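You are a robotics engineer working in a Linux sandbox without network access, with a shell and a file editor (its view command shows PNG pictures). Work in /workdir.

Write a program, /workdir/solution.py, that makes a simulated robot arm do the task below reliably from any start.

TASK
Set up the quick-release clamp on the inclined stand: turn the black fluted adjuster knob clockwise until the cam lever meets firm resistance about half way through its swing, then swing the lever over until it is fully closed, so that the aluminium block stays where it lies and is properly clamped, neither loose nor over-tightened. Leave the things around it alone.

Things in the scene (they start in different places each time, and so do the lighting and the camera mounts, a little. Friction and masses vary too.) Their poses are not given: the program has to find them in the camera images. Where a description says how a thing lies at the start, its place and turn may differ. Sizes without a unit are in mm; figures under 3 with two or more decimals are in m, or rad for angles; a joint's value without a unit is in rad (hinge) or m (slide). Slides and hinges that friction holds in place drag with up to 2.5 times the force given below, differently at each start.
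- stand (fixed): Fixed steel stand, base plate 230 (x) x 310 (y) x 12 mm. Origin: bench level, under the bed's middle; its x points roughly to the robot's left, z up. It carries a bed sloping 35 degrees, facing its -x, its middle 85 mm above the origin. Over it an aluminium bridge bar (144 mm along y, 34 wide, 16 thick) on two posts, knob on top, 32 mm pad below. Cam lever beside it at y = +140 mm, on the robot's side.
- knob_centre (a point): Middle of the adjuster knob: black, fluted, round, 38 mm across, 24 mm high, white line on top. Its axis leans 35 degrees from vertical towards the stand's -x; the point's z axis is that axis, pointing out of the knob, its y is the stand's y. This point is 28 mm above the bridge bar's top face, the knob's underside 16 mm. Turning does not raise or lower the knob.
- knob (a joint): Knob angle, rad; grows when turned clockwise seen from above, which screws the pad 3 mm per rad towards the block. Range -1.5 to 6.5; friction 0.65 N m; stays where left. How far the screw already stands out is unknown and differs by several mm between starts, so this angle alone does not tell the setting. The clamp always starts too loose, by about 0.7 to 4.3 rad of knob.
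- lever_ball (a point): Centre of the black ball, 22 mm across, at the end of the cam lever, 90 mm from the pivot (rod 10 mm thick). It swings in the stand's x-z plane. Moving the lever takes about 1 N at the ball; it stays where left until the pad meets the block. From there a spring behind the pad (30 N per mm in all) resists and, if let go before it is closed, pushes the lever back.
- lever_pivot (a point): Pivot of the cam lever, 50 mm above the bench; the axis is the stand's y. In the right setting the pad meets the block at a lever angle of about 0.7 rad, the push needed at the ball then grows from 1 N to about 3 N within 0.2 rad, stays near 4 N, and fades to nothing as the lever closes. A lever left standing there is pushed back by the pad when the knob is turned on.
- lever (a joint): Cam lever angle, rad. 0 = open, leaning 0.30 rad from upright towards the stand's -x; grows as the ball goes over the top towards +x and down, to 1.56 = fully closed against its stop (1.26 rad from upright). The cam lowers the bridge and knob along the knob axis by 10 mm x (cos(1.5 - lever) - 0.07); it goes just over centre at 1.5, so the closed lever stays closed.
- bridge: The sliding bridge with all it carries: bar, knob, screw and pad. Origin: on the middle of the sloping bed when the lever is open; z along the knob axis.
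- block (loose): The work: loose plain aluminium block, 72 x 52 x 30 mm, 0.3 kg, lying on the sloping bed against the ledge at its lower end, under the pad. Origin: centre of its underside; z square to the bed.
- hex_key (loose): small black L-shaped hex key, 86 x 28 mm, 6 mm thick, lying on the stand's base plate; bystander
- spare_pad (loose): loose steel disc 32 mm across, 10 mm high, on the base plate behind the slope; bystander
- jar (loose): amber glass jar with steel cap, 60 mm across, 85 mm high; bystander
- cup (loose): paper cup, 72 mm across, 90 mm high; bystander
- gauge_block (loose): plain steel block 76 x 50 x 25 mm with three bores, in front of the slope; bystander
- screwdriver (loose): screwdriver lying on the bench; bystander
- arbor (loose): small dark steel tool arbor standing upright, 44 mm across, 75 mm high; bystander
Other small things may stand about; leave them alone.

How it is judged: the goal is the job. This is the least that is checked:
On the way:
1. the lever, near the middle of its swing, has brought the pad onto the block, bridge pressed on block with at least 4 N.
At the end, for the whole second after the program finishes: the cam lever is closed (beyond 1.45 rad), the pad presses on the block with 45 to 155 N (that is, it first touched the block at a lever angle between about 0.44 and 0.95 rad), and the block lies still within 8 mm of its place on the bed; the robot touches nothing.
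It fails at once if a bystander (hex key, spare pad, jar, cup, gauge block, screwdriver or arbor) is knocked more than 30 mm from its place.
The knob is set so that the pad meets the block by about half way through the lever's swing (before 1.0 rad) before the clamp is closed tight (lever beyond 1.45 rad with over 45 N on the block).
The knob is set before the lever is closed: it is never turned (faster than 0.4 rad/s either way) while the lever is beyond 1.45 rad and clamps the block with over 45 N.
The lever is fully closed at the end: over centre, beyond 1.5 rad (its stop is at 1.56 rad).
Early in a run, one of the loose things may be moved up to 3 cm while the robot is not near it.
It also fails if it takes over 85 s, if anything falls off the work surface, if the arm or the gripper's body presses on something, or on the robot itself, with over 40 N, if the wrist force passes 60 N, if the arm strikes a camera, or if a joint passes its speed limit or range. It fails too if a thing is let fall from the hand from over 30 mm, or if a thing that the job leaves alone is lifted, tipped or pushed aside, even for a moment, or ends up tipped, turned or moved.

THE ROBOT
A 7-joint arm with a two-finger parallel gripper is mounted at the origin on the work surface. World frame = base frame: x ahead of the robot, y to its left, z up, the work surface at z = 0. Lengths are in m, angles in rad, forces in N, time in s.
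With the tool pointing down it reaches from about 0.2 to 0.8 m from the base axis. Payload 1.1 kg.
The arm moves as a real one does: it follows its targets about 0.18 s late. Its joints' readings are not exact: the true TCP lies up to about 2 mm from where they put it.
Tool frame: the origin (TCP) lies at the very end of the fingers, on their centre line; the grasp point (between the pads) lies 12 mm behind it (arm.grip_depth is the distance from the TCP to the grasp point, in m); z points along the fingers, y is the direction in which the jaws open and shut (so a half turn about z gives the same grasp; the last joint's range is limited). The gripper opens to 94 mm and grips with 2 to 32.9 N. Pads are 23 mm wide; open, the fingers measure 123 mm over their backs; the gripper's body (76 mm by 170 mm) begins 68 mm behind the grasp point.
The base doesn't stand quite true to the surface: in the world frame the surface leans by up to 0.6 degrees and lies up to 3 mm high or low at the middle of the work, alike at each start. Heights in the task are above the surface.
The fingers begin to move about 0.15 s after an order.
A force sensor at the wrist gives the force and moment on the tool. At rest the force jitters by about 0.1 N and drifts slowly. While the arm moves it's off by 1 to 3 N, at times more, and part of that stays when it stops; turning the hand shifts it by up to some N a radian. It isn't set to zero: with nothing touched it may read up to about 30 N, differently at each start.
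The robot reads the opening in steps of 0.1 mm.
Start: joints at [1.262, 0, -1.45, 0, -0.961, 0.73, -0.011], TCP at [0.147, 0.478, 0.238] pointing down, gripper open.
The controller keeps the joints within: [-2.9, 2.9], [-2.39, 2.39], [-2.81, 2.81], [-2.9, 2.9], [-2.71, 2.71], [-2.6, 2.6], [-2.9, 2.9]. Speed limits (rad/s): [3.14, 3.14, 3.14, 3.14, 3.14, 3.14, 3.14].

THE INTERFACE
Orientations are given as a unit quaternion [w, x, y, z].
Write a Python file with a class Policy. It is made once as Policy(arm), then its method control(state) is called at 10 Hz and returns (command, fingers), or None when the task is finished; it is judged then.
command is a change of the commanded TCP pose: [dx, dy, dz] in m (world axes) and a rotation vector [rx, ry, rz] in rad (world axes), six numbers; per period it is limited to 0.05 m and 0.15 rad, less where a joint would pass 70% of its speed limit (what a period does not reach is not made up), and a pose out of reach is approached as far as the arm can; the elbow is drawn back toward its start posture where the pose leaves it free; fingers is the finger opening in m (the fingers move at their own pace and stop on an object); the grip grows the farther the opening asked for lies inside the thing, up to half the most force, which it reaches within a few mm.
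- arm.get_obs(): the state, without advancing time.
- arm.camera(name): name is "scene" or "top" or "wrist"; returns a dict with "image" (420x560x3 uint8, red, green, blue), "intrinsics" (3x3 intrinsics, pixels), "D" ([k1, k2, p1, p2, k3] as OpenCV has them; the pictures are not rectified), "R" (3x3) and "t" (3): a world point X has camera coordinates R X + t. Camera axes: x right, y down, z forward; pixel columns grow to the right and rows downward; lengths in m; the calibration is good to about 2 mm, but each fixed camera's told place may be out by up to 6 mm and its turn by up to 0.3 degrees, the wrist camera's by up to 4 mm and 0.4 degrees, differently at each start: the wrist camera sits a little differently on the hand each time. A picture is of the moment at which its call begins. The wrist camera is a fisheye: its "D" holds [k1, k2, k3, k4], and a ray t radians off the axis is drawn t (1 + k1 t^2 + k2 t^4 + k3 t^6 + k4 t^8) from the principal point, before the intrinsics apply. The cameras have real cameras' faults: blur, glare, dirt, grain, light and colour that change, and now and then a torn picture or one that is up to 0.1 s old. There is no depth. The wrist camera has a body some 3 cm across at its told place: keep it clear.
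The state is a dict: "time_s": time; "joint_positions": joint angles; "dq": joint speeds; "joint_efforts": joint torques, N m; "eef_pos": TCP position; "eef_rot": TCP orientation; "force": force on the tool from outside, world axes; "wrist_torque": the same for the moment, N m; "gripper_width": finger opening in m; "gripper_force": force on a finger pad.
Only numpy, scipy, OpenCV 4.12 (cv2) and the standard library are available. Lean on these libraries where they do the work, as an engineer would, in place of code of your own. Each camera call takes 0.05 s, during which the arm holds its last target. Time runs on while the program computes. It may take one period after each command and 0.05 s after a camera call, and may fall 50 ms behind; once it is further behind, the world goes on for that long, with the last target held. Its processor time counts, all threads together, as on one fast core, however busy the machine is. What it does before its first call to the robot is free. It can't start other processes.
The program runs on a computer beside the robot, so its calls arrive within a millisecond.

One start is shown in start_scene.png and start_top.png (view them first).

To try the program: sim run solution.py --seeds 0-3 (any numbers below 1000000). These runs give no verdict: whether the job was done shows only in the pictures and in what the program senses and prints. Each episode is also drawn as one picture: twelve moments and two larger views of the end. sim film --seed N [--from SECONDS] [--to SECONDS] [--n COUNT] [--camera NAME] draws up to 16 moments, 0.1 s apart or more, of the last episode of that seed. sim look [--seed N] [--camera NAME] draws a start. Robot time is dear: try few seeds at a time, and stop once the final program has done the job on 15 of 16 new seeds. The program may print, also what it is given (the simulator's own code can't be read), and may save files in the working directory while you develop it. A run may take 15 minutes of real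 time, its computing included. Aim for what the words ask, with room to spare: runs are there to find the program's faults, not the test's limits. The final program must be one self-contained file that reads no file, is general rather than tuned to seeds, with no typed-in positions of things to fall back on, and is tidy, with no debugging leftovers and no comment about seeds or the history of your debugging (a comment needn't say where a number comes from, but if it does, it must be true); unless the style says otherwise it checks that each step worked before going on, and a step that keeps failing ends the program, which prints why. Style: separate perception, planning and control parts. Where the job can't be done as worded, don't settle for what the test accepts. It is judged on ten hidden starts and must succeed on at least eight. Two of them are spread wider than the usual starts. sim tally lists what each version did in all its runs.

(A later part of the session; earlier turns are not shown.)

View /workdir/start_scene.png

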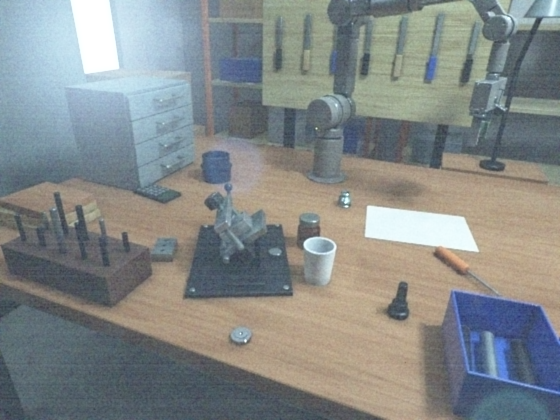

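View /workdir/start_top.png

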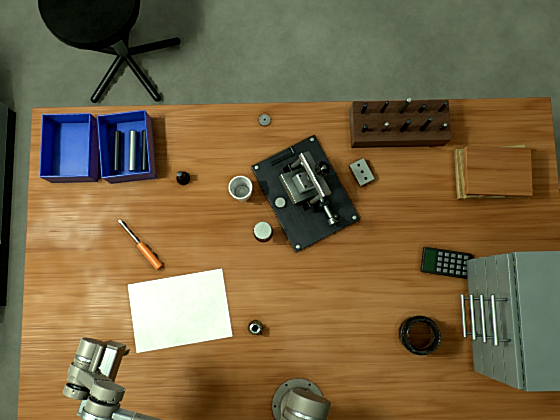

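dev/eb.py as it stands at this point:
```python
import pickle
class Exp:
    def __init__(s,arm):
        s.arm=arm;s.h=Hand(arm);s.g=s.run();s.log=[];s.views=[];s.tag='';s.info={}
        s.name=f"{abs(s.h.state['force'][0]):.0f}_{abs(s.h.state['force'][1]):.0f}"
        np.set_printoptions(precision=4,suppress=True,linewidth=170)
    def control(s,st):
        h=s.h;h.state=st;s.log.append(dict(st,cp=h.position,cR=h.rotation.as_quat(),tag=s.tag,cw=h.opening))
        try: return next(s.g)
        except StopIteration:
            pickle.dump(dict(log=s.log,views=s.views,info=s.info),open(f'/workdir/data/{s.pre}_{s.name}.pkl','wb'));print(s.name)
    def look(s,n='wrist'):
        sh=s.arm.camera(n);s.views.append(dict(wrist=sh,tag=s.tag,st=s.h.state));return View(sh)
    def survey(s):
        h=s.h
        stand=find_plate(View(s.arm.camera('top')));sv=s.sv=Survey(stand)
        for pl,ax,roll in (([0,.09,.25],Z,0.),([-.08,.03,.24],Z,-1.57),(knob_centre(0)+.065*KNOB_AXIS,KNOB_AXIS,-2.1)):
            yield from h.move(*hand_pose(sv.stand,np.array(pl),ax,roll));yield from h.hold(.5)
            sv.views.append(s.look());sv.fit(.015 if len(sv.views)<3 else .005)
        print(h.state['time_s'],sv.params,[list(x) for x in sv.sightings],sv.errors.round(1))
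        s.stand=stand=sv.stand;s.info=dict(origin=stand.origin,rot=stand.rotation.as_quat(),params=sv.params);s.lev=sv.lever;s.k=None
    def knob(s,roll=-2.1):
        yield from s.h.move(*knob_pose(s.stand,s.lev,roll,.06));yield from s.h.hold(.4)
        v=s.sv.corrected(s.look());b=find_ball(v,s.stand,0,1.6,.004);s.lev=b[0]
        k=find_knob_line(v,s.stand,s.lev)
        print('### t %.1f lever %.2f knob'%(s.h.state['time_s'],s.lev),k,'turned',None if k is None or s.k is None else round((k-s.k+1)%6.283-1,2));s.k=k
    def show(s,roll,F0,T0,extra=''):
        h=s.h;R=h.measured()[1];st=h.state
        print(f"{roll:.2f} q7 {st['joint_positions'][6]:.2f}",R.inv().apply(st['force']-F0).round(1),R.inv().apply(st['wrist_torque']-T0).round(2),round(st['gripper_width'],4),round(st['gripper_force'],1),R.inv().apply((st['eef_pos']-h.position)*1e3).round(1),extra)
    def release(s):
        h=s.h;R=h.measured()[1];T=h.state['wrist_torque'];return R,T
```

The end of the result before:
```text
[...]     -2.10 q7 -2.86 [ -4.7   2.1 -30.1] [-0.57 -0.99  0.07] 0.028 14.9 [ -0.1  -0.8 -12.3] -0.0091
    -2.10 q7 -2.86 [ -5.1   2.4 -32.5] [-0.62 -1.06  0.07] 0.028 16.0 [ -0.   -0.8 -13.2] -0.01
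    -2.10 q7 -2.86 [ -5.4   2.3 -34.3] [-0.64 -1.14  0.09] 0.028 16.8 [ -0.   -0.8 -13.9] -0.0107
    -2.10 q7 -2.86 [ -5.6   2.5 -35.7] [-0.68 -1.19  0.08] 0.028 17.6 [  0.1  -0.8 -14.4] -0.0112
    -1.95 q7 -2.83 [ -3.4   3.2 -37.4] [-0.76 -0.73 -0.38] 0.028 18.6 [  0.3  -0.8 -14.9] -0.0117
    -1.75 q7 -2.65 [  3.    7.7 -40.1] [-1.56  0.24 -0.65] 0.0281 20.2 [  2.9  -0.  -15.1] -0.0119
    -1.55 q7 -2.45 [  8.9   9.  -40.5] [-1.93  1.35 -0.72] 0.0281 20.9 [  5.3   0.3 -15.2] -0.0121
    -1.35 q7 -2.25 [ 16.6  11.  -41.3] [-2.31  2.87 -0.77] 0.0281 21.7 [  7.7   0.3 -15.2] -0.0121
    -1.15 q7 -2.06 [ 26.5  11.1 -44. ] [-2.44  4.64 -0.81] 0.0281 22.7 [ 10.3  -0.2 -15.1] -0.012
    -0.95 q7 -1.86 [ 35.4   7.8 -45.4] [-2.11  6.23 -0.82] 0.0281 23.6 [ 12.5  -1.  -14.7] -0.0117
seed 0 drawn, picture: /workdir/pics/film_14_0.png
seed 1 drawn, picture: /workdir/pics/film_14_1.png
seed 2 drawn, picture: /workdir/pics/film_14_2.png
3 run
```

```bash
cd /workdir; python3 - <<'E'
s=open('dev/eb.py').read()
s=s.replace("        try: return next(s.g)","        if len(s.log)%25==0: pickle.dump(dict(log=s.log,info=s.info),open(f'/workdir/data/{s.pre}_{s.name}.log','wb'))\n        try: return next(s.g)")
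open('dev/eb.py','w').write(s)
E
cat > dev/e4.py <<'E'
class Policy(Exp):
    pre='e4'
    def run(s):
        h=s.h;yield from s.survey();stand=s.stand;h.opening=.06
        yield from s.knob(-2.0);ax=stand.direction(KNOB_AXIS)
        for rate,tot,depth in ((.008,.5,-.014),(.02,.8,-.014),(.02,.8,-.003),(.045,1.2,-.014)):
            yield from h.move(*knob_pose(stand,s.lev,-2.,depth),speed=.12);yield from h.hold(.3)
            F0=h.state['force'];T0=h.state['wrist_torque'];h.opening=0.;off=np.zeros(3);n=int(tot/rate);TT=[];FF=[];WW=[]
            for i in range(n+20):
                roll=-2.+np.clip(i-12,0,n)*rate;F=h.state['force']-F0
                off=off+np.clip(F*8e-5,-1e-3,1e-3)
                p,r=knob_pose(stand,s.lev,roll,depth);R=h.measured()[1].inv()
                if i>=12:TT.append(round(100*(h.state['wrist_torque']-T0)@ax));FF.append(round(R.apply(F)[1]));WW.append(round(R.apply(h.state['eef_pos']-p)[0]*1e3))
                yield h.command(p+off,r)
            T=h.state['wrist_torque'];h.opening=.06;yield from h.hold(.4);print('rate',rate,tot,depth,'released',h.rotation.inv().apply(T-h.state['wrist_torque']).round(2))
            for n_,v in (('T',TT),('Fy',FF),('x',WW)):print(n_,*v[::1 if n_=='T' else 3])
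            yield from s.knob(-2.)
E
cat solution.py dev/eb.py dev/e4.py > dev/run.py; sim run dev/run.py --seeds 0,3,4,5
```

```text
seed 0: ran (50.63 s, 2.28 s of it while the program computed)
  peaks (forces smoothed over 0.04 s; joint_speed as a share of its limit): {'wrist_N': 16.3, 'joint_speed': 0.4}
  printed:
    10.1333 [-0.0027 -0.0073  0.0034 -0.0081  0.0037  0.0225 -0.0026 -0.0042 -0.0024  0.0016  0.0008  0.0016  0.1342] [[0, 1, 2, 4], [0, 1, 2, 4, 5], [1, 2, 4, 5]] [0.  0.  0.  0.1 0.2 0.  0.1 0.3 0.5 0.5 0.3 0.2 0.2]
    ### t 10.9 lever 0.13 knob 1.7453292519943295 turned None
    rate 0.008 0.5 -0.014 released [ 0.55 -0.86 -0.64]
    T -26 -22 -22 -5 30 57 57 64 64 66 64 63 66 65 63 64 64 65 65 64 64 63 65 64 64 63 65 64 65 56 47 53 60 64 65 65 60 66 65 65 65 65 65 66 62 61 62 69 66 67 66 67 66 67 66 67 67 65 66 67 67 66 67 67 67 65 67 66 66 66
    Fy -6 -7 -5 -4 -4 3 4 3 2 1 -7 -6 -4 -3 -2 5 4 4 2 2 -3 -4 -4 -4
    x -1 -1 -1 -1 -1 -1 -1 -1 -1 -1 -1 -2 -1 -1 -1 -1 -1 -1 -1 -1 -1 0 -1 0
    ### t 22.1 lever 0.13 knob 2.129301687433082 turned 0.38
    rate 0.02 0.8 -0.014 released [-0.52  0.76 -0.62]
    T -17 -21 -22 25 63 64 65 65 64 65 65 66 65 65 67 62 61 62 62 66 61 64 64 63 64 67 68 66 66 66 65 67 67 68 69 71 71 72 73 73 72 71 63 65 72 69 70 68
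    Fy 3 4 4 -3 -2 2 1 -1 -1 -3 -5 -3 3 5 5 4
    x 0 0 0 0 0 0 2 2 3 3 3 3 3 3 3 4
    ### t 31.6 lever 0.13 knob 2.792526803190927 turned 0.66
    rate 0.02 0.8 -0.003 released [-0.52  0.61 -0.63]
    T -28 -32 -30 10 63 67 64 65 64 65 65 66 65 66 63 64 59 66 65 66 68 68 66 66 66 65 64 67 66 68 67 68 67 67 66 68 68 69 69 69 69 70 70 68 70 68 69 68
    Fy 3 -5 -5 -4 -3 2 3 2 -2 -6 -5 -2 2 1 0 -1
    x -1 -1 -1 0 0 0 1 1 1 1 1 1 1 1 1 1
    ### t 40.8 lever 0.13 knob 3.490658503988659 turned 0.7
    rate 0.045 1.2 -0.014 released [-0.22 -0.51 -0.56]
    T -31 -37 -27 67 65 66 66 67 66 68 64 68 68 68 69 69 70 68 70 71 70 72 72 73 72 71 73 72 74 76 76 69 65 64
    Fy 3 -4 -4 -3 2 0 0 -2 -2 -1 -1 0
    x -1 -1 -1 -2 0 0 0 0 0 0 0 1
    ### t 49.3 lever 0.13 knob 4.468042885105484 turned 0.98
    7_15
seed 3: ran (50.23 s, 1.77 s of it while the program computed)
  peaks (forces smoothed over 0.04 s; joint_speed as a share of its limit): {'wrist_N': 11.27, 'joint_speed': 0.38}
  printed:
    9.725 [-0.0017  0.0012  0.0037 -0.0058  0.0031 -0.008  -0.0038  0.     -0.0054  0.0001 -0.001  -0.0002  0.0416] [[0, 1, 2, 3, 4], [0, 1, 3, 4, 5], [1, 2, 3, 4, 5]] [0.2 0.  0.1 0.2 0.1 0.4 0.2 0.2 0.3 0.7 0.5 0.2 0.2 0.1 0.3]
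    ### t 10.5 lever 0.04 knob 1.4311699866353502 turned None
    rate 0.008 0.5 -0.014 released [-0.2  -0.47 -0.56]
    T -21 -21 -21 -8 26 50 53 53 59 63 67 66 62 57 54 57 62 57 59 57 58 61 60 60 61 64 64 61 66 58 55 60 65 63 66 66 66 65 65 65 65 59 58 64 57 64 62 65 56 66 61 66 64 61 61 65 59 59 64 64 62 58 61 62 62 61 62 62 61 57
    Fy 2 -5 -4 -4 -1 1 5 5 5 4 -7 -5 -5 -4 -4 3 1 0 3 6 6 7 6 2
    x 0 0 -1 -1 -1 0 0 0 1 1 1 1 1 1 0 0 0 0 0 0 1 1 1 1
    ### t 21.7 lever 0.04 knob 1.5707963267948966 turned 0.14
    rate 0.02 0.8 -0.014 released [-1.67  0.77 -0.51]
    T -19 -20 -17 41 56 58 63 63 62 63 63 62 63 63 64 60 54 54 57 58 61 64 62 62 61 64 61 62 61 59 56 57 59 62 61 63 62 61 62 63 62 62 62 60 61 61 51 47
    Fy 2 -4 -4 -4 -3 -2 6 5 3 1 -5 -7 -6 -5 -4 0
    x -1 -1 -1 -1 -1 -1 0 0 0 0 0 -1 -1 -1 -1 -1
    ### t 31.2 lever 0.04 knob 2.129301687433082 turned 0.56
    rate 0.02 0.8 -0.003 released [-0.82  1.07 -0.63]
    T -11 -12 -10 41 46 57 57 64 65 65 66 65 65 59 54 54 55 57 62 59 65 66 65 65 65 65 64 64 64 60 63 65 64 63 64 65 64 64 64 64 63 64 62 64 63 63 64 63
    Fy 1 -4 -4 -4 -3 5 6 5 3 -4 -6 -4 -4 -2 -1 4
    x -1 -1 -1 -2 -2 -1 0 1 1 1 1 1 1 1 1 1
    ### t 40.4 lever 0.04 knob 2.722713633111154 turned 0.59
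    rate 0.045 1.2 -0.014 released [-0.28  0.63 -0.61]
    T -17 -18 -4 59 60 65 67 67 66 66 67 69 61 65 65 64 65 67 62 61 65 65 64 64 63 64 64 64 63 63 61 58 62 62
    Fy 2 -3 -4 -5 -5 -3 -1 -1 -1 -1 0 1
    x -1 -1 -2 -3 -3 -2 -2 -2 -2 -1 -2 -2
    ### t 48.9 lever 0.04 knob 3.2812189937493397 turned 0.56
    7_0
seed 4: ran (50.25 s, 2.2 s of it while the program computed)
  peaks (forces smoothed over 0.04 s; joint_speed as a share of its limit): {'wrist_N': 14.91, 'joint_speed': 0.39}
  printed:
    9.75 [ 0.0064 -0.0048  0.0031 -0.0107  0.0042 -0.0038 -0.0025 -0.0012 -0.0059  0.0004 -0.0024  0.0048  0.1401] [[0, 1, 2, 3, 4], [0, 1, 2, 3, 4, 5], [1, 2, 3, 4, 5]] [0.1 0.2 0.1 0.1 0.1 0.2 0.2 0.1 0.1 0.3 0.2 0.2 0.1 0.1 0.9 0.2]
    ### t 10.5 lever 0.13 knob 1.710422666954443 turned None
    rate 0.008 0.5 -0.014 released [-0.21 -0.45 -0.65]
    T -16 -14 -13 0 36 52 58 62 66 67 66 67 66 67 68 67 68 67 68 67 69 69 68 68 68 67 69 68 67 65 58 63 63 63 68 70 61 64 70 69 62 65 56 64 61 61 65 65 64 63 70 70 70 71 71 70 70 59 59 62 71 69 61 68 69 70 70 69 69 70
    Fy -1 -8 -6 -5 -5 -1 4 4 3 2 -4 -5 -4 -2 6 6 5 5 4 -6 -5 -1 0 1
    x -1 -1 -1 -1 -1 -1 -1 -1 -1 -1 -1 -1 -1 -1 0 0 0 1 1 1 0 0 0 0
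    ### t 21.8 lever 0.13 knob 1.9547687622336491 turned 0.24
    rate 0.02 0.8 -0.014 released [-0.43  0.69 -0.62]
    T -15 -16 -15 44 53 55 59 67 66 67 67 67 67 67 67 68 66 67 67 66 69 69 68 68 68 71 69 64 68 69 60 65 68 71 70 71 70 69 70 69 70 69 69 69 69 68 68 70
    Fy 2 -7 -5 -5 -5 -1 5 5 4 2 -7 -5 -3 -1 1 3
    x 0 -1 -1 -2 -2 -2 -1 0 0 0 0 -1 -1 0 0 0
    ### t 31.2 lever 0.13 knob 2.478367537831948 turned 0.52
    rate 0.02 0.8 -0.003 released [-0.63  0.66 -0.63]
    T -12 -14 -13 34 54 52 57 59 66 68 67 68 68 68 68 68 68 68 68 68 69 68 68 68 69 69 69 70 69 71 63 62 70 70 71 72 69 70 71 70 71 71 69 69 69 68 68 68
    Fy 3 -4 -6 -6 -4 -3 4 5 3 2 -2 -6 -4 -2 -1 4
    x 0 0 -1 -2 -2 -2 -2 -2 -2 -2 -2 -2 -2 -2 -2 -2
    ### t 40.5 lever 0.13 knob None turned None
    rate 0.045 1.2 -0.014 released [ 1.32  0.05 -0.52]
    T -14 -16 -2 51 53 58 63 69 63 72 68 71 69 70 73 71 72 71 72 72 71 71 72 71 70 71 70 72 69 69 60 56 61 58
    Fy 0 -6 -6 -6 -1 1 2 1 -1 -1 -4 -6
    x -1 -1 -3 -3 -2 -2 -2 -2 -2 -2 -2 -2
    ### t 48.9 lever 0.13 knob None turned None
    17_1
seed 5: ran (50.7 s, 2.15 s of it while the program computed)
  peaks (forces smoothed over 0.04 s; joint_speed as a share of its limit): {'wrist_N': 12.23, 'joint_speed': 0.38}
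  printed:
    10.2 [ 0.0015 -0.0017  0.0043 -0.0083  0.0045 -0.0048 -0.001   0.0015 -0.0029  0.0011 -0.0045  0.0042  0.2254] [[0, 1, 2, 3, 4], [0, 1, 2, 3, 4, 5], [1, 2, 3, 4, 5]] [0.1 0.1 0.  0.1 0.1 0.2 0.1 0.2 0.1 0.3 0.3 0.4 0.4 0.3 1.1 0.3]
    ### t 10.9 lever 0.22 knob 1.53588974175501 turned None
    rate 0.008 0.5 -0.014 released [-1.08  0.5  -0.54]
    T -17 -18 -18 -8 24 51 51 52 50 52 55 58 61 59 60 58 58 58 57 49 47 39 42 45 44 46 52 52 50 51 50 51 51 51 50 50 48 48 47 47 47 46 45 44 43 43 45 44 44 43 43 41 41 41 40 41 42 40 40 40 40 39 39 38 37 38 39 38 37 37
    Fy 1 1 -6 -7 -4 -4 -3 6 7 5 4 4 3 -6 -6 -6 -6 -5 -4 6 6 5 6 5
    x 0 0 -1 -1 -1 -1 -1 -1 -1 0 0 0 0 0 0 0 0 0 0 -1 -1 -1 -1 -1
    ### t 22.2 lever 0.22 knob 1.9198621771937625 turned 0.38
    rate 0.02 0.8 -0.014 released [ 0.28 -0.98 -0.55]
    T -10 -11 -11 49 62 60 62 60 59 58 57 55 55 52 51 51 49 49 48 45 47 46 34 37 42 41 40 40 40 39 37 37 37 30 34 35 34 35 30 34 34 33 32 33 32 32 33 32
    Fy 1 1 -5 -5 -4 -4 -3 -1 7 5 3 0 -5 -6 -6 -5
    x -1 -1 -1 -1 -1 -1 -1 -1 0 0 0 0 0 -1 -2 -2
    ### t 31.6 lever 0.22 knob 2.478367537831948 turned 0.56
    rate 0.02 0.8 -0.003 released [ 0.1   0.65 -0.58]
    T -7 -7 -7 42 62 59 61 59 53 56 56 54 51 50 48 43 45 47 46 45 45 43 43 38 39 39 40 38 37 38 37 35 34 36 34 34 33 33 31 32 31 31 21 27 22 25 26 25
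    Fy 1 1 -2 -3 -2 3 5 -1 -6 -5 -4 -2 5 4 1 -1
    x -1 -1 -1 -1 -1 0 0 0 0 0 0 0 -1 -1 -1 -1
    ### t 40.9 lever 0.22 knob 2.9321531433504737 turned 0.45
    rate 0.045 1.2 -0.014 released [-0.12  0.84 -0.6 ]
    T -7 -9 5 65 61 50 54 54 53 53 49 47 37 41 42 41 40 36 36 35 34 33 32 35 34 27 33 34 34 31 31 30 28 30
    Fy 1 1 -4 -4 -3 0 -1 -2 0 -1 0 0
    x -1 -1 -1 -3 -3 -2 -2 -2 -1 -1 -1 -1
    ### t 49.4 lever 0.22 knob 3.001966313430247 turned 0.07
    3_17
seed 0 drawn, picture: /workdir/pics/film_18_0.png
seed 3 drawn, picture: /workdir/pics/film_18_3.png
seed 4 drawn, picture: /workdir/pics/film_18_4.png
seed 5 drawn, picture: /workdir/pics/film_18_5.png
4 run
```

```bash
cd /workdir; cat > dev/e5.py <<'E'
class Policy(Exp):
    pre='e5'
    def run(s):
        h=s.h;yield from s.survey();stand=s.stand;h.opening=.06
        yield from s.knob(-2.0);ax=stand.direction(KNOB_AXIS)
        for rate,tot,push,w0 in ((.04,1.,30,.034),(.08,1.2,30,.034),(.08,1.2,33,.032)):
            def P(roll,off):
                p,r=knob_pose(stand,s.lev,roll,-.012);return p+r.apply(off),r
            off=np.array([.024,0,0])
            yield from h.move(*P(-2.,off),speed=.12);h.opening=w0;yield from h.hold(.4)
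            F0=h.state['force'];T0=h.state['wrist_torque'];n=int(tot/rate);roll=-2.;k=0;go=False
            for i in range(80):
                F=h.rotation.inv().apply(h.state['force']-F0)
                if F[0]>8:h.opening=0.02
                go=go or F[0]>push-5
                if go:
                    k+=1
                    if k<=n: roll+=rate*min(1,k/3)
                if k>n+4 or h.state['gripper_width']>.037 and i>5:break
                off=off+np.clip((F-[push,0,0])*[8e-5,6e-5,6e-5],-.0015,.0015)
                if i%2==0:s.show(roll,F0,T0,((off*1e3).round(1),(h.measured()[1]*h.rotation.inv()).as_rotvec().round(3)))
                yield h.command(*P(roll,off))
            yield from h.move(*P(roll,np.array([.02,0,0])),speed=.04);yield from h.hold(.2)
            T=h.state['wrist_torque'];h.opening=.06;yield from h.hold(.4);print('rate',rate,roll+2,push,w0,'released',h.rotation.inv().apply(T-h.state['wrist_torque']).round(2))
            yield from s.knob(-2.)
E
cat solution.py dev/eb.py dev/e5.py > dev/run.py; sim run dev/run.py --seeds 3,5
```

```text
seed 3: ran (34.74 s, 0.14 s of it while the program computed)
  peaks (forces smoothed over 0.04 s; joint_speed as a share of its limit): {'wrist_N': 49.13, 'joint_speed': 0.38}
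  printed:
    8.0917 [-0.0017  0.0012  0.0034 -0.0068  0.0037 -0.0084 -0.004  -0.0003 -0.0052  0.0002 -0.001  -0.0004  0.0392] [[0, 1, 2, 3, 4], [0, 1, 3, 4, 5], [1, 2, 3, 4, 5]] [0.2 0.  0.1 0.3 0.  0.4 0.2 0.2 0.4 0.7 0.4 0.2 0.2 0.1 0.3]
    ### t 8.8 lever 0.04 knob 1.4311699866353502 turned None
    -2.00 q7 -2.60 [0. 0. 0.] [0. 0. 0.] 0.0346 0.0 [-0.6 -0.7 -0.8] (array([22.5,  0. ,  0. ]), array([0.001, 0.   , 0.   ]))
    -2.00 q7 -2.60 [-0.   0.1  0.1] [ 0.01  0.01 -0.  ] 0.034 0.0 [ 2.6 -0.4  0.1] (array([19.5,  0. , -0. ]), array([ 0.002,  0.001, -0.   ]))
    -2.00 q7 -2.60 [0.1 0.1 0.5] [ 0.    0.02 -0.02] 0.034 0.0 [4.8 0.3 2.9] (array([16.5,  0. ,  0. ]), array([0.003, 0.004, 0.   ]))
    -2.00 q7 -2.59 [4.1 1.9 2.4] [-0.33  0.76 -0.1 ] 0.034 1.8 [4.2 0.2 1.3] (array([13.5,  0.1,  0.2]), array([-0.   ,  0.001, -0.   ]))
    -2.00 q7 -2.59 [11.4  2.3  6.6] [-0.43  2.16 -0.15] 0.034 4.9 [6.3 0.2 0.1] (array([10.5,  0.4,  0.8]), array([-0.004, -0.002, -0.004]))
    -2.00 q7 -2.59 [16.4  1.9  6.4] [-0.36  2.99 -0.13] 0.0336 18.4 [ 8.9 -0.  -0.7] (array([8.1, 0.7, 1.6]), array([-0.008, -0.007, -0.009]))
    -2.00 q7 -2.59 [21.   2.   5.7] [-0.42  3.8  -0.15] 0.0336 19.4 [10.9 -0.3 -1.4] (array([6.5, 1. , 2.3]), array([-0.013, -0.011, -0.012]))
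    -2.00 q7 -2.59 [23.8  1.5  5. ] [-0.38  4.28 -0.17] 0.0336 20.0 [12.2 -0.5 -2. ] (array([5.5, 1.1, 2.8]), array([-0.016, -0.015, -0.014]))
    -1.99 q7 -2.59 [25.7  1.   4.4] [-0.36  4.58 -0.17] 0.0336 20.3 [13.1 -0.7 -2.4] (array([4.7, 1.3, 3.3]), array([-0.018, -0.017, -0.016]))
    -1.92 q7 -2.58 [27.2  1.   3.4] [-0.35  4.86 -0.44] 0.0336 20.6 [13.9 -1.  -2.8] (array([4.2, 1.4, 3.7]), array([-0.015, -0.037,  0.009]))
    -1.84 q7 -2.53 [29.   1.1  1.9] [-0.43  5.27 -0.66] 0.0334 21.1 [14.4 -1.2 -3. ] (array([4. , 1.3, 3.8]), array([-0.014, -0.055,  0.036]))
    -1.76 q7 -2.46 [30.4  2.4  0.3] [-0.62  5.4  -0.69] 0.0334 21.3 [14.5 -1.2 -3. ] (array([4.1, 1.3, 3.8]), array([-0.015, -0.056,  0.041]))
    -1.68 q7 -2.38 [30.5  4.4 -3.1] [-1.    5.45 -0.72] 0.0332 21.4 [14.6 -1.4 -2.7] (array([4.2, 1.5, 3.4]), array([-0.017, -0.055,  0.043]))
    -1.60 q7 -2.30 [33.6  5.2 -4.2] [-1.19  5.94 -0.73] 0.0324 22.4 [15.1 -1.7 -2.1] (array([4.7, 1.9, 2.8]), array([-0.021, -0.053,  0.044]))
    -1.52 q7 -2.22 [37.8  5.8 -5.5] [-1.25  6.65 -0.74] 0.0309 23.9 [15.5 -2.3 -1.3] (array([5.7, 2.3, 2. ]), array([-0.025, -0.052,  0.045]))
    -1.44 q7 -2.14 [41.6  5.6 -7.2] [-1.2   7.31 -0.73] 0.0293 25.6 [15.2 -2.8 -0.4] (array([7.4, 2.8, 1. ]), array([-0.028, -0.049,  0.048]))
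    -1.36 q7 -2.07 [41.8  3.6 -3.5] [-0.86  7.26 -0.63] 0.0274 25.9 [14.5 -3.2  0.4] (array([9.3, 2.9, 0.3]), array([-0.027, -0.046,  0.048]))
    -1.28 q7 -1.99 [38.8  3.  -3.9] [-0.63  6.99 -0.55] 0.0258 25.5 [13.6 -3.4  1.1] (array([10.8,  3. , -0.3]), array([-0.025, -0.042,  0.05 ]))
    -1.20 q7 -1.91 [38.1  2.1 -4.1] [-0.45  6.79 -0.48] 0.0237 25.2 [13.2 -3.4  1.8] (array([12.1,  3. , -0.9]), array([-0.023, -0.038,  0.051]))
    -1.12 q7 -1.83 [38.7 -0.2 -1.8] [-0.1   6.92 -0.39] 0.0213 25.3 [12.9 -3.4  2.1] (array([13.5,  2.8, -1.3]), array([-0.022, -0.035,  0.051]))
    -1.04 q7 -1.75 [38.1 -2.  -1.6] [ 0.26  6.85 -0.39] 0.0201 16.1 [12.3 -3.3  2.4] (array([14.8,  2.3, -1.6]), array([-0.02 , -0.033,  0.053]))
    -1.04 q7 -1.68 [37.6 -4.4 -0.7] [ 0.72  6.74 -0.34] 0.02 15.6 [11.7 -3.3  2.7] (array([16. ,  1.7, -1.8]), array([-0.024, -0.013,  0.023]))
    -1.04 q7 -1.65 [34.7 -5.2  1.8] [ 0.95  6.28 -0.28] 0.02 14.4 [10.8 -2.7  2.7] (array([16.9,  1.1, -1.7]), array([-0.027,  0.001,  0.002]))
    rate 0.04 0.9600000000000009 30 0.034 released [ 1.34  5.03 -0.18]
    ### t 17.6 lever 0.04 knob 1.6057029118347832 turned 0.17
    -2.00 q7 -2.60 [0. 0. 0.] [0. 0. 0.] 0.0346 0.0 [-0.6 -0.7 -0.8] (array([22.5,  0. ,  0. ]), array([0.001, 0.   , 0.   ]))
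    -2.00 q7 -2.60 [-0.1  0.  -0.4] [0.01 0.   0.01] 0.034 0.0 [ 2.3 -0.3  0.4] (array([19.5, -0. , -0.1]), array([0.002, 0.002, 0.   ]))
    -2.00 q7 -2.60 [ 0.3 -0.2  0. ] [-0.02  0.   -0.  ] 0.034 0.0 [4.5 0.5 3. ] (array([16.5, -0. , -0.1]), array([0.003, 0.005, 0.001]))
    -2.00 q7 -2.59 [4.1 1.7 2.2] [-0.33  0.79 -0.1 ] 0.034 1.9 [4.6 0.1 1. ] (array([13.5,  0.1,  0. ]), array([-0.001,  0.   , -0.001]))
    -2.00 q7 -2.59 [10.7  2.8  4.5] [-0.51  2.04 -0.14] 0.034 4.5 [ 6.4  0.3 -0.1] (array([10.5,  0.4,  0.4]), array([-0.005, -0.003, -0.004]))
    -2.00 q7 -2.59 [16.2  2.   5.2] [-0.4   2.98 -0.15] 0.0334 18.4 [ 9.1  0.  -0.6] (array([8.1, 0.7, 1. ]), array([-0.009, -0.007, -0.008]))
    -2.00 q7 -2.59 [20.9  1.3  5.2] [-0.31  3.82 -0.16] 0.0334 19.4 [11.  -0.2 -1.2] (array([6.5, 0.9, 1.6]), array([-0.013, -0.011, -0.012]))
    -2.00 q7 -2.59 [24.3  0.4  4.8] [-0.23  4.38 -0.17] 0.0334 20.1 [12.3 -0.4 -1.7] (array([5.4, 0.9, 2.1]), array([-0.016, -0.015, -0.014]))
    -1.92 q7 -2.59 [26.4  0.7  4.1] [-0.22  4.76 -0.28] 0.0334 20.6 [13.2 -0.6 -2.1] (array([4.8, 1. , 2.6]), array([-0.015, -0.03 ,  0.004]))
    -1.76 q7 -2.53 [28.8  0.4  1.9] [-0.35  5.24 -0.65] 0.0334 21.1 [13.8 -1.  -2.4] (array([4.6, 0.8, 2.8]), array([-0.007, -0.075,  0.071]))
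    -1.60 q7 -2.40 [31.7  3.4 -2. ] [-0.88  5.67 -0.69] 0.0326 21.9 [14.7 -1.  -2.3] (array([4.7, 0.7, 2.6]), array([-0.009, -0.088,  0.094]))
    -1.44 q7 -2.25 [38.6  7.1 -5.7] [-1.43  6.83 -0.67] 0.0296 24.7 [16.5 -1.2 -1.6] (array([5.8, 0.9, 1.9]), array([-0.016, -0.086,  0.099]))
    -1.28 q7 -2.09 [45.3  8.  -9.1] [-1.48  8.07 -0.68] 0.0259 27.9 [16.7 -1.8 -0.3] (array([8. , 1.2, 0.7]), array([-0.022, -0.08 ,  0.103]))
    -1.12 q7 -1.93 [45.7  4.6 -8.1] [-1.06  8.13 -0.52] 0.0217 28.4 [16.2 -2.1  1. ] (array([10.5,  1.1, -0.5]), array([-0.02 , -0.071,  0.105]))
    -0.96 q7 -1.77 [44.5  0.1 -5.4] [-0.06  7.98 -0.47] 0.02 19.8 [15.4 -3.6  1.9] (array([12.8,  0.7, -1.5]), array([-0.018, -0.067,  0.106]))
    -0.88 q7 -1.62 [43.8 -7.  -3.1] [ 1.1   7.7  -0.37] 0.02 19.3 [14.5 -5.4  2.5] (array([14.9, -0.6, -2.1]), array([-0.016, -0.065,  0.106]))
    -0.88 q7 -1.51 [38.3 -8.5 -0.3] [ 1.6   6.97 -0.3 ] 0.0199 17.9 [13.1 -4.3  2.8] (array([16.4, -1.8, -2.4]), array([-0.029, -0.005,  0.017]))
    rate 0.08 1.1200000000000006 30 0.034 released [ 1.87  4.03 -0.1 ]
    ### t 25.4 lever 0.04 knob 1.7802358370342162 turned 0.17
    -2.00 q7 -2.60 [0. 0. 0.] [0. 0. 0.] 0.0327 0.0 [-0.6 -0.7 -0.8] (array([22.5,  0. ,  0. ]), array([0.001, 0.   , 0.   ]))
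    -2.00 q7 -2.60 [0.  0.4 0.2] [-0.    0.    0.01] 0.032 0.0 [ 2.3 -0.3  0.3] (array([19.5,  0. ,  0. ]), array([0.002, 0.002, 0.   ]))
    -2.00 q7 -2.60 [-0.3  0.1  0.6] [-0.01 -0.01  0.02] 0.032 0.0 [4.5 0.5 3. ] (array([16.5,  0. ,  0.1]), array([0.003, 0.005, 0.   ]))
    -2.00 q7 -2.59 [6.7 2.6 4. ] [-0.41  1.16 -0.12] 0.032 2.7 [5.5 0.2 1.1] (array([13.5,  0.3,  0.5]), array([-0.002,  0.   , -0.002]))
    -2.00 q7 -2.59 [14.5  2.4  6.8] [-0.37  2.67 -0.13] 0.032 5.9 [8.  0.1 0.1] (array([10.5,  0.6,  1.3]), array([-0.007, -0.005, -0.006]))
    -2.00 q7 -2.59 [20.2  1.6  6.7] [-0.27  3.65 -0.17] 0.0314 19.3 [10.7 -0.2 -0.7] (array([8.3, 0.8, 2. ]), array([-0.011, -0.01 , -0.01 ]))
    -2.00 q7 -2.59 [24.6  0.7  6.2] [-0.17  4.43 -0.19] 0.0314 20.5 [12.6 -0.4 -1.4] (array([6.8, 1. , 2.7]), array([-0.015, -0.014, -0.013]))
    -2.00 q7 -2.59 [27.5  0.2  5.3] [-0.13  4.94 -0.2 ] 0.0314 21.2 [13.8 -0.5 -2. ] (array([5.8, 1. , 3.3]), array([-0.018, -0.017, -0.016]))
    -1.92 q7 -2.59 [29.6 -0.1  4.8] [-0.11  5.29 -0.3 ] 0.0314 21.7 [14.6 -0.7 -2.5] (array([5.2, 1. , 3.8]), array([-0.017, -0.033,  0.003]))
    -1.76 q7 -2.53 [32.7  1.1  2.1] [-0.34  5.91 -0.58] 0.0305 22.9 [15.9 -1.1 -2.9] (array([5. , 0.8, 4.1]), array([-0.011, -0.078,  0.068]))
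    -1.60 q7 -2.40 [38.6  4.2 -2.1] [-0.9   6.8  -0.57] 0.0274 25.1 [17.6 -1.2 -2.6] (array([5.7, 0.7, 3.9]), array([-0.015, -0.09 ,  0.091]))
    -1.44 q7 -2.25 [43.3  8.8 -6.5] [-1.62  7.65 -0.59] 0.0238 27.2 [18.5 -1.5 -1.7] (array([7.1, 0.9, 3. ]), array([-0.022, -0.087,  0.097]))
    -1.28 q7 -2.09 [47.1  5.9 -8.9] [-1.13  8.46 -0.56] 0.0203 21.8 [18.3 -2.5 -0.4] (array([9.3, 1.1, 1.6]), array([-0.025, -0.081,  0.101]))
    -1.12 q7 -1.93 [47.7 -1.7 -5.4] [ 0.2   8.43 -0.46] 0.02 21.5 [17.4 -4.9  0.7] (array([11.6,  0.5,  0.7]), array([-0.024, -0.078,  0.101]))
    -0.96 q7 -1.78 [45.9 -8.1 -2.9] [ 1.36  8.15 -0.36] 0.0199 21.2 [16.2 -6.5  1.3] (array([13.5, -1. ,  0. ]), array([-0.022, -0.075,  0.101]))
    -0.88 q7 -1.62 [ 43.7 -12.1  -3.2] [ 2.12  7.73 -0.32] 0.0199 20.9 [14.9 -7.3  1.9] (array([15. , -3.1, -0.6]), array([-0.02 , -0.071,  0.103]))
    -0.88 q7 -1.51 [ 41.5 -13.9   0.8] [ 2.43  7.32 -0.28] 0.0199 19.9 [13.9 -5.4  2.2] (array([16.4, -4.9, -0.9]), array([-0.032, -0.01 ,  0.015]))
    rate 0.08 1.1200000000000006 33 0.032 released [ 3.11  4.23 -0.06]
    ### t 33.4 lever 0.04 knob 1.7802358370342162 turned 0.0
    7_0
seed 5: ran (35.03 s, 0.12 s of it while the program computed)
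  peaks (forces smoothed over 0.04 s; joint_speed as a share of its limit): {'wrist_N': 48.58, 'joint_speed': 0.38}
  printed:
    8.175 [ 0.0015 -0.0018  0.0044 -0.0083  0.0042 -0.0047 -0.0009  0.0013 -0.003   0.0011 -0.0045  0.0043  0.2257] [[0, 1, 2, 3, 4], [0, 1, 2, 3, 4, 5], [1, 2, 3, 4, 5]] [0.1 0.2 0.  0.2 0.1 0.2 0.1 0.2 0.1 0.4 0.3 0.4 0.4 0.3 1.  0.3]
    ### t 8.9 lever 0.22 knob 1.4660765716752369 turned None
    -2.00 q7 -2.55 [0. 0. 0.] [0. 0. 0.] 0.0346 0.0 [-0.6 -0.7 -0.8] (array([22.5,  0. ,  0. ]), array([0.001, 0.   , 0.   ]))
    -2.00 q7 -2.55 [-0.   0.1 -0. ] [ 0.   -0.03 -0.01] 0.034 0.0 [ 2.6 -0.3  0.1] (array([19.5,  0. ,  0. ]), array([ 0.001,  0.001, -0.001]))
    -2.00 q7 -2.55 [0.2 0.2 0. ] [ 0.01 -0.01 -0.01] 0.034 0.0 [4.7 0.3 3. ] (array([16.5,  0. , -0. ]), array([0.003, 0.004, 0.   ]))
    -2.00 q7 -2.55 [4.3 2.1 3.4] [-0.38  0.81 -0.08] 0.034 2.2 [3.9 0.2 1.4] (array([13.5,  0.1,  0.2]), array([0.   , 0.002, 0.   ]))
    -2.00 q7 -2.55 [12.6  1.7  7.5] [-0.32  2.3  -0.08] 0.034 5.4 [ 6.5 -0.   0.4] (array([10.6,  0.3,  1. ]), array([-0.005, -0.002, -0.005]))
    -2.00 q7 -2.55 [17.2  1.5  7.1] [-0.29  3.17 -0.1 ] 0.0336 18.6 [ 9.1 -0.2 -0.5] (array([8.4, 0.5, 1.8]), array([-0.01 , -0.006, -0.009]))
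    -2.00 q7 -2.55 [21.1  1.   6.2] [-0.26  3.83 -0.12] 0.0336 19.4 [10.9 -0.4 -1.3] (array([6.9, 0.7, 2.6]), array([-0.014, -0.01 , -0.012]))
    -2.00 q7 -2.55 [23.8  1.   5.2] [-0.29  4.26 -0.14] 0.0336 19.9 [12.2 -0.5 -1.9] (array([5.8, 0.8, 3.2]), array([-0.017, -0.013, -0.014]))
    -1.99 q7 -2.55 [25.3  0.7  4.7] [-0.3   4.54 -0.14] 0.0336 20.2 [13.1 -0.7 -2.4] (array([5. , 0.9, 3.7]), array([-0.019, -0.015, -0.016]))
    -1.92 q7 -2.54 [27.   0.7  3.8] [-0.32  4.83 -0.42] 0.0336 20.6 [13.9 -1.  -2.8] (array([4.5, 0.9, 4. ]), array([-0.018, -0.035,  0.009]))
    -1.84 q7 -2.49 [28.9  0.6  2.2] [-0.35  5.2  -0.57] 0.0334 21.0 [14.4 -1.1 -3. ] (array([4.2, 0.8, 4.3]), array([-0.018, -0.052,  0.036]))
    -1.76 q7 -2.42 [29.9  2.3 -0.3] [-0.55  5.33 -0.57] 0.0334 21.1 [14.6 -1.2 -3. ] (array([4.2, 0.9, 4.2]), array([-0.02 , -0.054,  0.041]))
    -1.68 q7 -2.34 [30.1  4.3 -2.3] [-0.88  5.39 -0.56] 0.0332 21.3 [14.8 -1.3 -2.7] (array([4.2, 1.1, 3.8]), array([-0.022, -0.053,  0.043]))
    -1.60 q7 -2.26 [32.4  5.5 -4.4] [-1.1   5.88 -0.54] 0.0325 22.1 [15.2 -1.8 -2.2] (array([4.5, 1.5, 3.2]), array([-0.025, -0.051,  0.044]))
    -1.52 q7 -2.18 [36.5  5.6 -5.1] [-1.05  6.53 -0.51] 0.0314 23.5 [15.5 -2.2 -1.4] (array([5.4, 2. , 2.5]), array([-0.028, -0.049,  0.045]))
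    -1.44 q7 -2.10 [38.   5.2 -7. ] [-0.99  6.91 -0.49] 0.0307 24.3 [14.9 -2.7 -0.5] (array([6.6, 2.3, 1.6]), array([-0.03 , -0.046,  0.048]))
    -1.36 q7 -2.02 [38.5  4.6 -5.4] [-0.81  6.94 -0.44] 0.0303 24.4 [13.9 -3.2  0.4] (array([8. , 2.6, 0.7]), array([-0.029, -0.043,  0.051]))
    -1.28 q7 -1.94 [38.6  2.2 -4.3] [-0.36  6.97 -0.36] 0.0286 24.9 [13.5 -3.4  1.1] (array([ 9.4,  2.7, -0. ]), array([-0.028, -0.04 ,  0.051]))
    -1.20 q7 -1.87 [38.3  0.6 -2.7] [ 0.    6.98 -0.21] 0.0267 25.3 [13.2 -3.4  1.7] (array([10.6,  2.5, -0.6]), array([-0.027, -0.037,  0.051]))
    -1.12 q7 -1.79 [37.9 -1.4 -2.3] [ 0.17  7.07 -0.11] 0.0251 25.5 [12.7 -3.1  2.2] (array([11.9,  2.2, -1. ]), array([-0.024, -0.033,  0.053]))
    -1.04 q7 -1.71 [37.3 -2.2 -2.1] [ 0.54  6.89 -0.09] 0.023 25.1 [12.5 -2.7  2.6] (array([13. ,  1.6, -1.3]), array([-0.023, -0.03 ,  0.054]))
    -1.04 q7 -1.63 [36.6 -2.8 -2.1] [ 0.7   6.8  -0.01] 0.0207 24.2 [12.2 -1.7  3. ] (array([14.1,  1.1, -1.7]), array([-0.024, -0.006,  0.026]))
    -1.04 q7 -1.61 [33.9 -3.7 -0.3] [0.88 6.34 0.  ] 0.0202 18.8 [11.6 -0.9  3.3] (array([14.8,  0.7, -1.9]), array([-0.025,  0.009,  0.005]))
    rate 0.04 0.9600000000000009 30 0.034 released [ 0.86  3.68 -0.17]
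    ### t 17.8 lever 0.22 knob 1.9198621771937625 turned 0.45
    -2.00 q7 -2.55 [0. 0. 0.] [0. 0. 0.] 0.0346 0.0 [-0.7 -0.6 -0.7] (array([22.5,  0. ,  0. ]), array([0.001, 0.   , 0.   ]))
    -2.00 q7 -2.55 [ 0.6  0.1 -0. ] [-0.01  0.01  0.03] 0.034 0.0 [ 2.2 -0.2  0.4] (array([19.5,  0. , -0. ]), array([0.002, 0.002, 0.   ]))
    -2.00 q7 -2.55 [ 0.1 -0.2  0.1] [0.01 0.01 0.03] 0.034 0.0 [4.4 0.6 3.1] (array([16.5, -0. ,  0. ]), array([0.003, 0.005, 0.001]))
    -2.00 q7 -2.55 [4.7 2.2 2.9] [-0.39  0.85 -0.06] 0.034 2.0 [ 4.4 -0.   1. ] (array([13.5,  0.1,  0.2]), array([-0.   ,  0.   , -0.001]))
    -2.00 q7 -2.55 [12.   2.3  5.4] [-0.37  2.21 -0.1 ] 0.034 4.6 [ 6.6 -0.   0.1] (array([10.6,  0.4,  0.7]), array([-0.005, -0.003, -0.005]))
    -2.00 q7 -2.55 [17.3  1.   5.5] [-0.28  3.11 -0.05] 0.0334 18.5 [ 9.2 -0.2 -0.6] (array([8.3, 0.5, 1.3]), array([-0.01 , -0.006, -0.009]))
    -2.00 q7 -2.55 [21.6  0.4  5.4] [-0.19  3.9  -0.05] 0.0336 19.5 [11.  -0.3 -1.2] (array([6.8, 0.6, 2. ]), array([-0.014, -0.01 , -0.012]))
    -2.00 q7 -2.55 [24.7  0.2  4.6] [-0.15  4.42 -0.08] 0.0336 20.0 [12.2 -0.4 -1.8] (array([5.9, 0.7, 2.5]), array([-0.017, -0.013, -0.015]))
    -1.92 q7 -2.54 [26.6 -0.1  3.8] [-0.12  4.76 -0.17] 0.0336 20.4 [13.  -0.6 -2.1] (array([5.3, 0.6, 2.9]), array([-0.017, -0.028,  0.004]))
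    -1.76 q7 -2.49 [28.8  0.1  1.7] [-0.28  5.17 -0.55] 0.0334 20.9 [13.6 -1.  -2.4] (array([5. , 0.4, 3.1]), array([-0.014, -0.073,  0.071]))
    -1.60 q7 -2.36 [30.3  1.5 -2.6] [-0.74  5.53 -0.55] 0.033 21.5 [14.3 -0.9 -2.3] (array([4.9, 0.1, 2.8]), array([-0.016, -0.086,  0.095]))
    -1.44 q7 -2.20 [37.9  5.9 -5.9] [-1.18  6.79 -0.44] 0.0301 24.2 [16.  -1.  -1.5] (array([5.9, 0.2, 2. ]), array([-0.023, -0.083,  0.099]))
    -1.28 q7 -2.05 [44.5  5.9 -9.9] [-1.2   8.   -0.36] 0.0264 27.4 [16.5 -1.4 -0.2] (array([7.9, 0.3, 0.8]), array([-0.028, -0.076,  0.104]))
    -1.12 q7 -1.89 [44.6  4.1 -8.5] [-0.78  8.14 -0.22] 0.0226 28.0 [15.9 -1.6  1.3] (array([10.3,  0.2, -0.4]), array([-0.026, -0.068,  0.106]))
    -0.96 q7 -1.73 [43.   0.7 -4.8] [-0.04  8.02 -0.16] 0.0201 19.4 [15.3 -2.6  2.4] (array([12.4, -0.2, -1.4]), array([-0.022, -0.063,  0.108]))
    -0.88 q7 -1.57 [42.  -5.4 -3.6] [ 1.18  7.82 -0.06] 0.02 19.2 [14.6 -4.4  3. ] (array([14.2, -1.3, -2. ]), array([-0.02 , -0.061,  0.108]))
    -0.88 q7 -1.47 [38.9 -9.  -1.5] [1.84 7.17 0.  ] 0.0199 17.9 [13.6 -3.5  3.5] (array([15.7, -2.5, -2.5]), array([-0.028,  0.   ,  0.019]))
    rate 0.08 1.1200000000000006 30 0.034 released [ 1.97  3.96 -0.11]
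    ### t 25.7 lever 0.23 knob 1.9896753472735358 turned 0.07
    -2.00 q7 -2.55 [0. 0. 0.] [0. 0. 0.] 0.0327 0.0 [-0.6 -0.6 -0.7] (array([22.5,  0. ,  0. ]), array([0.001, 0.   , 0.   ]))
    -2.00 q7 -2.55 [ 0.1 -0.3 -0. ] [-0.01  0.01 -0.02] 0.032 0.0 [ 2.2 -0.2  0.4] (array([19.5, -0. , -0. ]), array([0.002, 0.002, 0.   ]))
    -2.00 q7 -2.55 [ 0.2  0.1 -0.1] [-0.01 -0.01 -0.01] 0.032 0.0 [4.4 0.6 3. ] (array([16.5, -0. , -0. ]), array([0.003, 0.005, 0.   ]))
    -2.00 q7 -2.55 [7.  2.  5.1] [-0.3   1.29 -0.09] 0.032 3.3 [5.6 0.1 1.4] (array([13.5,  0.2,  0.4]), array([-0.002,  0.   , -0.002]))
    -2.00 q7 -2.55 [15.   1.5  8. ] [-0.21  2.85 -0.1 ] 0.032 6.1 [ 8.3 -0.1  0.3] (array([10.6,  0.4,  1.3]), array([-0.007, -0.004, -0.007]))
    -2.00 q7 -2.55 [20.6  0.4  8. ] [-0.14  3.8  -0.1 ] 0.0314 19.5 [11.  -0.1 -0.6] (array([8.4, 0.5, 2.3]), array([-0.012, -0.008, -0.011]))
    -2.00 q7 -2.55 [24.7  0.1  6.9] [-0.09  4.52 -0.12] 0.0315 20.5 [12.7 -0.2 -1.4] (array([7. , 0.5, 3. ]), array([-0.016, -0.012, -0.014]))
    -2.00 q7 -2.55 [27.6 -0.1  5.6] [-0.08  4.99 -0.15] 0.0315 21.2 [13.9 -0.3 -2. ] (array([6. , 0.5, 3.7]), array([-0.019, -0.015, -0.016]))
    -1.92 q7 -2.54 [29.4 -0.4  4.6] [-0.07  5.34 -0.23] 0.0315 21.7 [14.7 -0.5 -2.5] (array([5.4, 0.5, 4.1]), array([-0.02 , -0.03 ,  0.002]))
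    -1.76 q7 -2.49 [33.5  1.6  3.2] [-0.28  5.94 -0.54] 0.0306 22.8 [15.8 -1.  -2.9] (array([5.3, 0.3, 4.5]), array([-0.018, -0.075,  0.068]))
    -1.60 q7 -2.36 [37.6  3.9 -2. ] [-0.82  6.78 -0.44] 0.0275 24.9 [17.5 -1.2 -2.6] (array([5.9, 0.2, 4.2]), array([-0.023, -0.087,  0.091]))
    -1.44 q7 -2.20 [42.4  7.6 -8.1] [-1.36  7.68 -0.38] 0.0239 27.0 [18.2 -1.5 -1.6] (array([7.3, 0.5, 3.2]), array([-0.029, -0.084,  0.097]))
    -1.28 q7 -2.05 [46.9  4.9 -8.1] [-0.84  8.53 -0.29] 0.0203 21.4 [18.1 -2.3 -0.1] (array([9.5, 0.5, 1.9]), array([-0.032, -0.077,  0.101]))
    -1.12 q7 -1.89 [46.7 -1.7 -5.6] [ 0.52  8.47 -0.17] 0.02 21.0 [17.2 -4.5  0.9] (array([11.6, -0.2,  1. ]), array([-0.03 , -0.074,  0.101]))
    -0.96 q7 -1.73 [44.2 -8.2 -4. ] [ 1.7   8.16 -0.06] 0.0199 20.7 [16.1 -6.1  1.5] (array([13.2, -1.7,  0.2]), array([-0.028, -0.072,  0.102]))
    -0.88 q7 -1.58 [ 41.9 -12.6  -3.6] [ 2.48  7.74 -0.02] 0.0199 20.6 [15.  -6.9  2.2] (array([14.5, -3.8, -0.4]), array([-0.026, -0.068,  0.104]))
    -0.88 q7 -1.47 [ 40.1 -13.9   0.4] [ 2.84  7.4  -0.01] 0.0199 19.9 [14.3 -5.   2.6] (array([15.6, -5.6, -0.7]), array([-0.032, -0.005,  0.016]))
    rate 0.08 1.1200000000000006 33 0.032 released [ 2.95  4.04 -0.07]
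    ### t 33.7 lever 0.25 knob 2.0245819323134224 turned 0.03
    3_17
seed 3 drawn, picture: /workdir/pics/film_20_3.png
seed 5 drawn, picture: /workdir/pics/film_20_5.png
2 run
```

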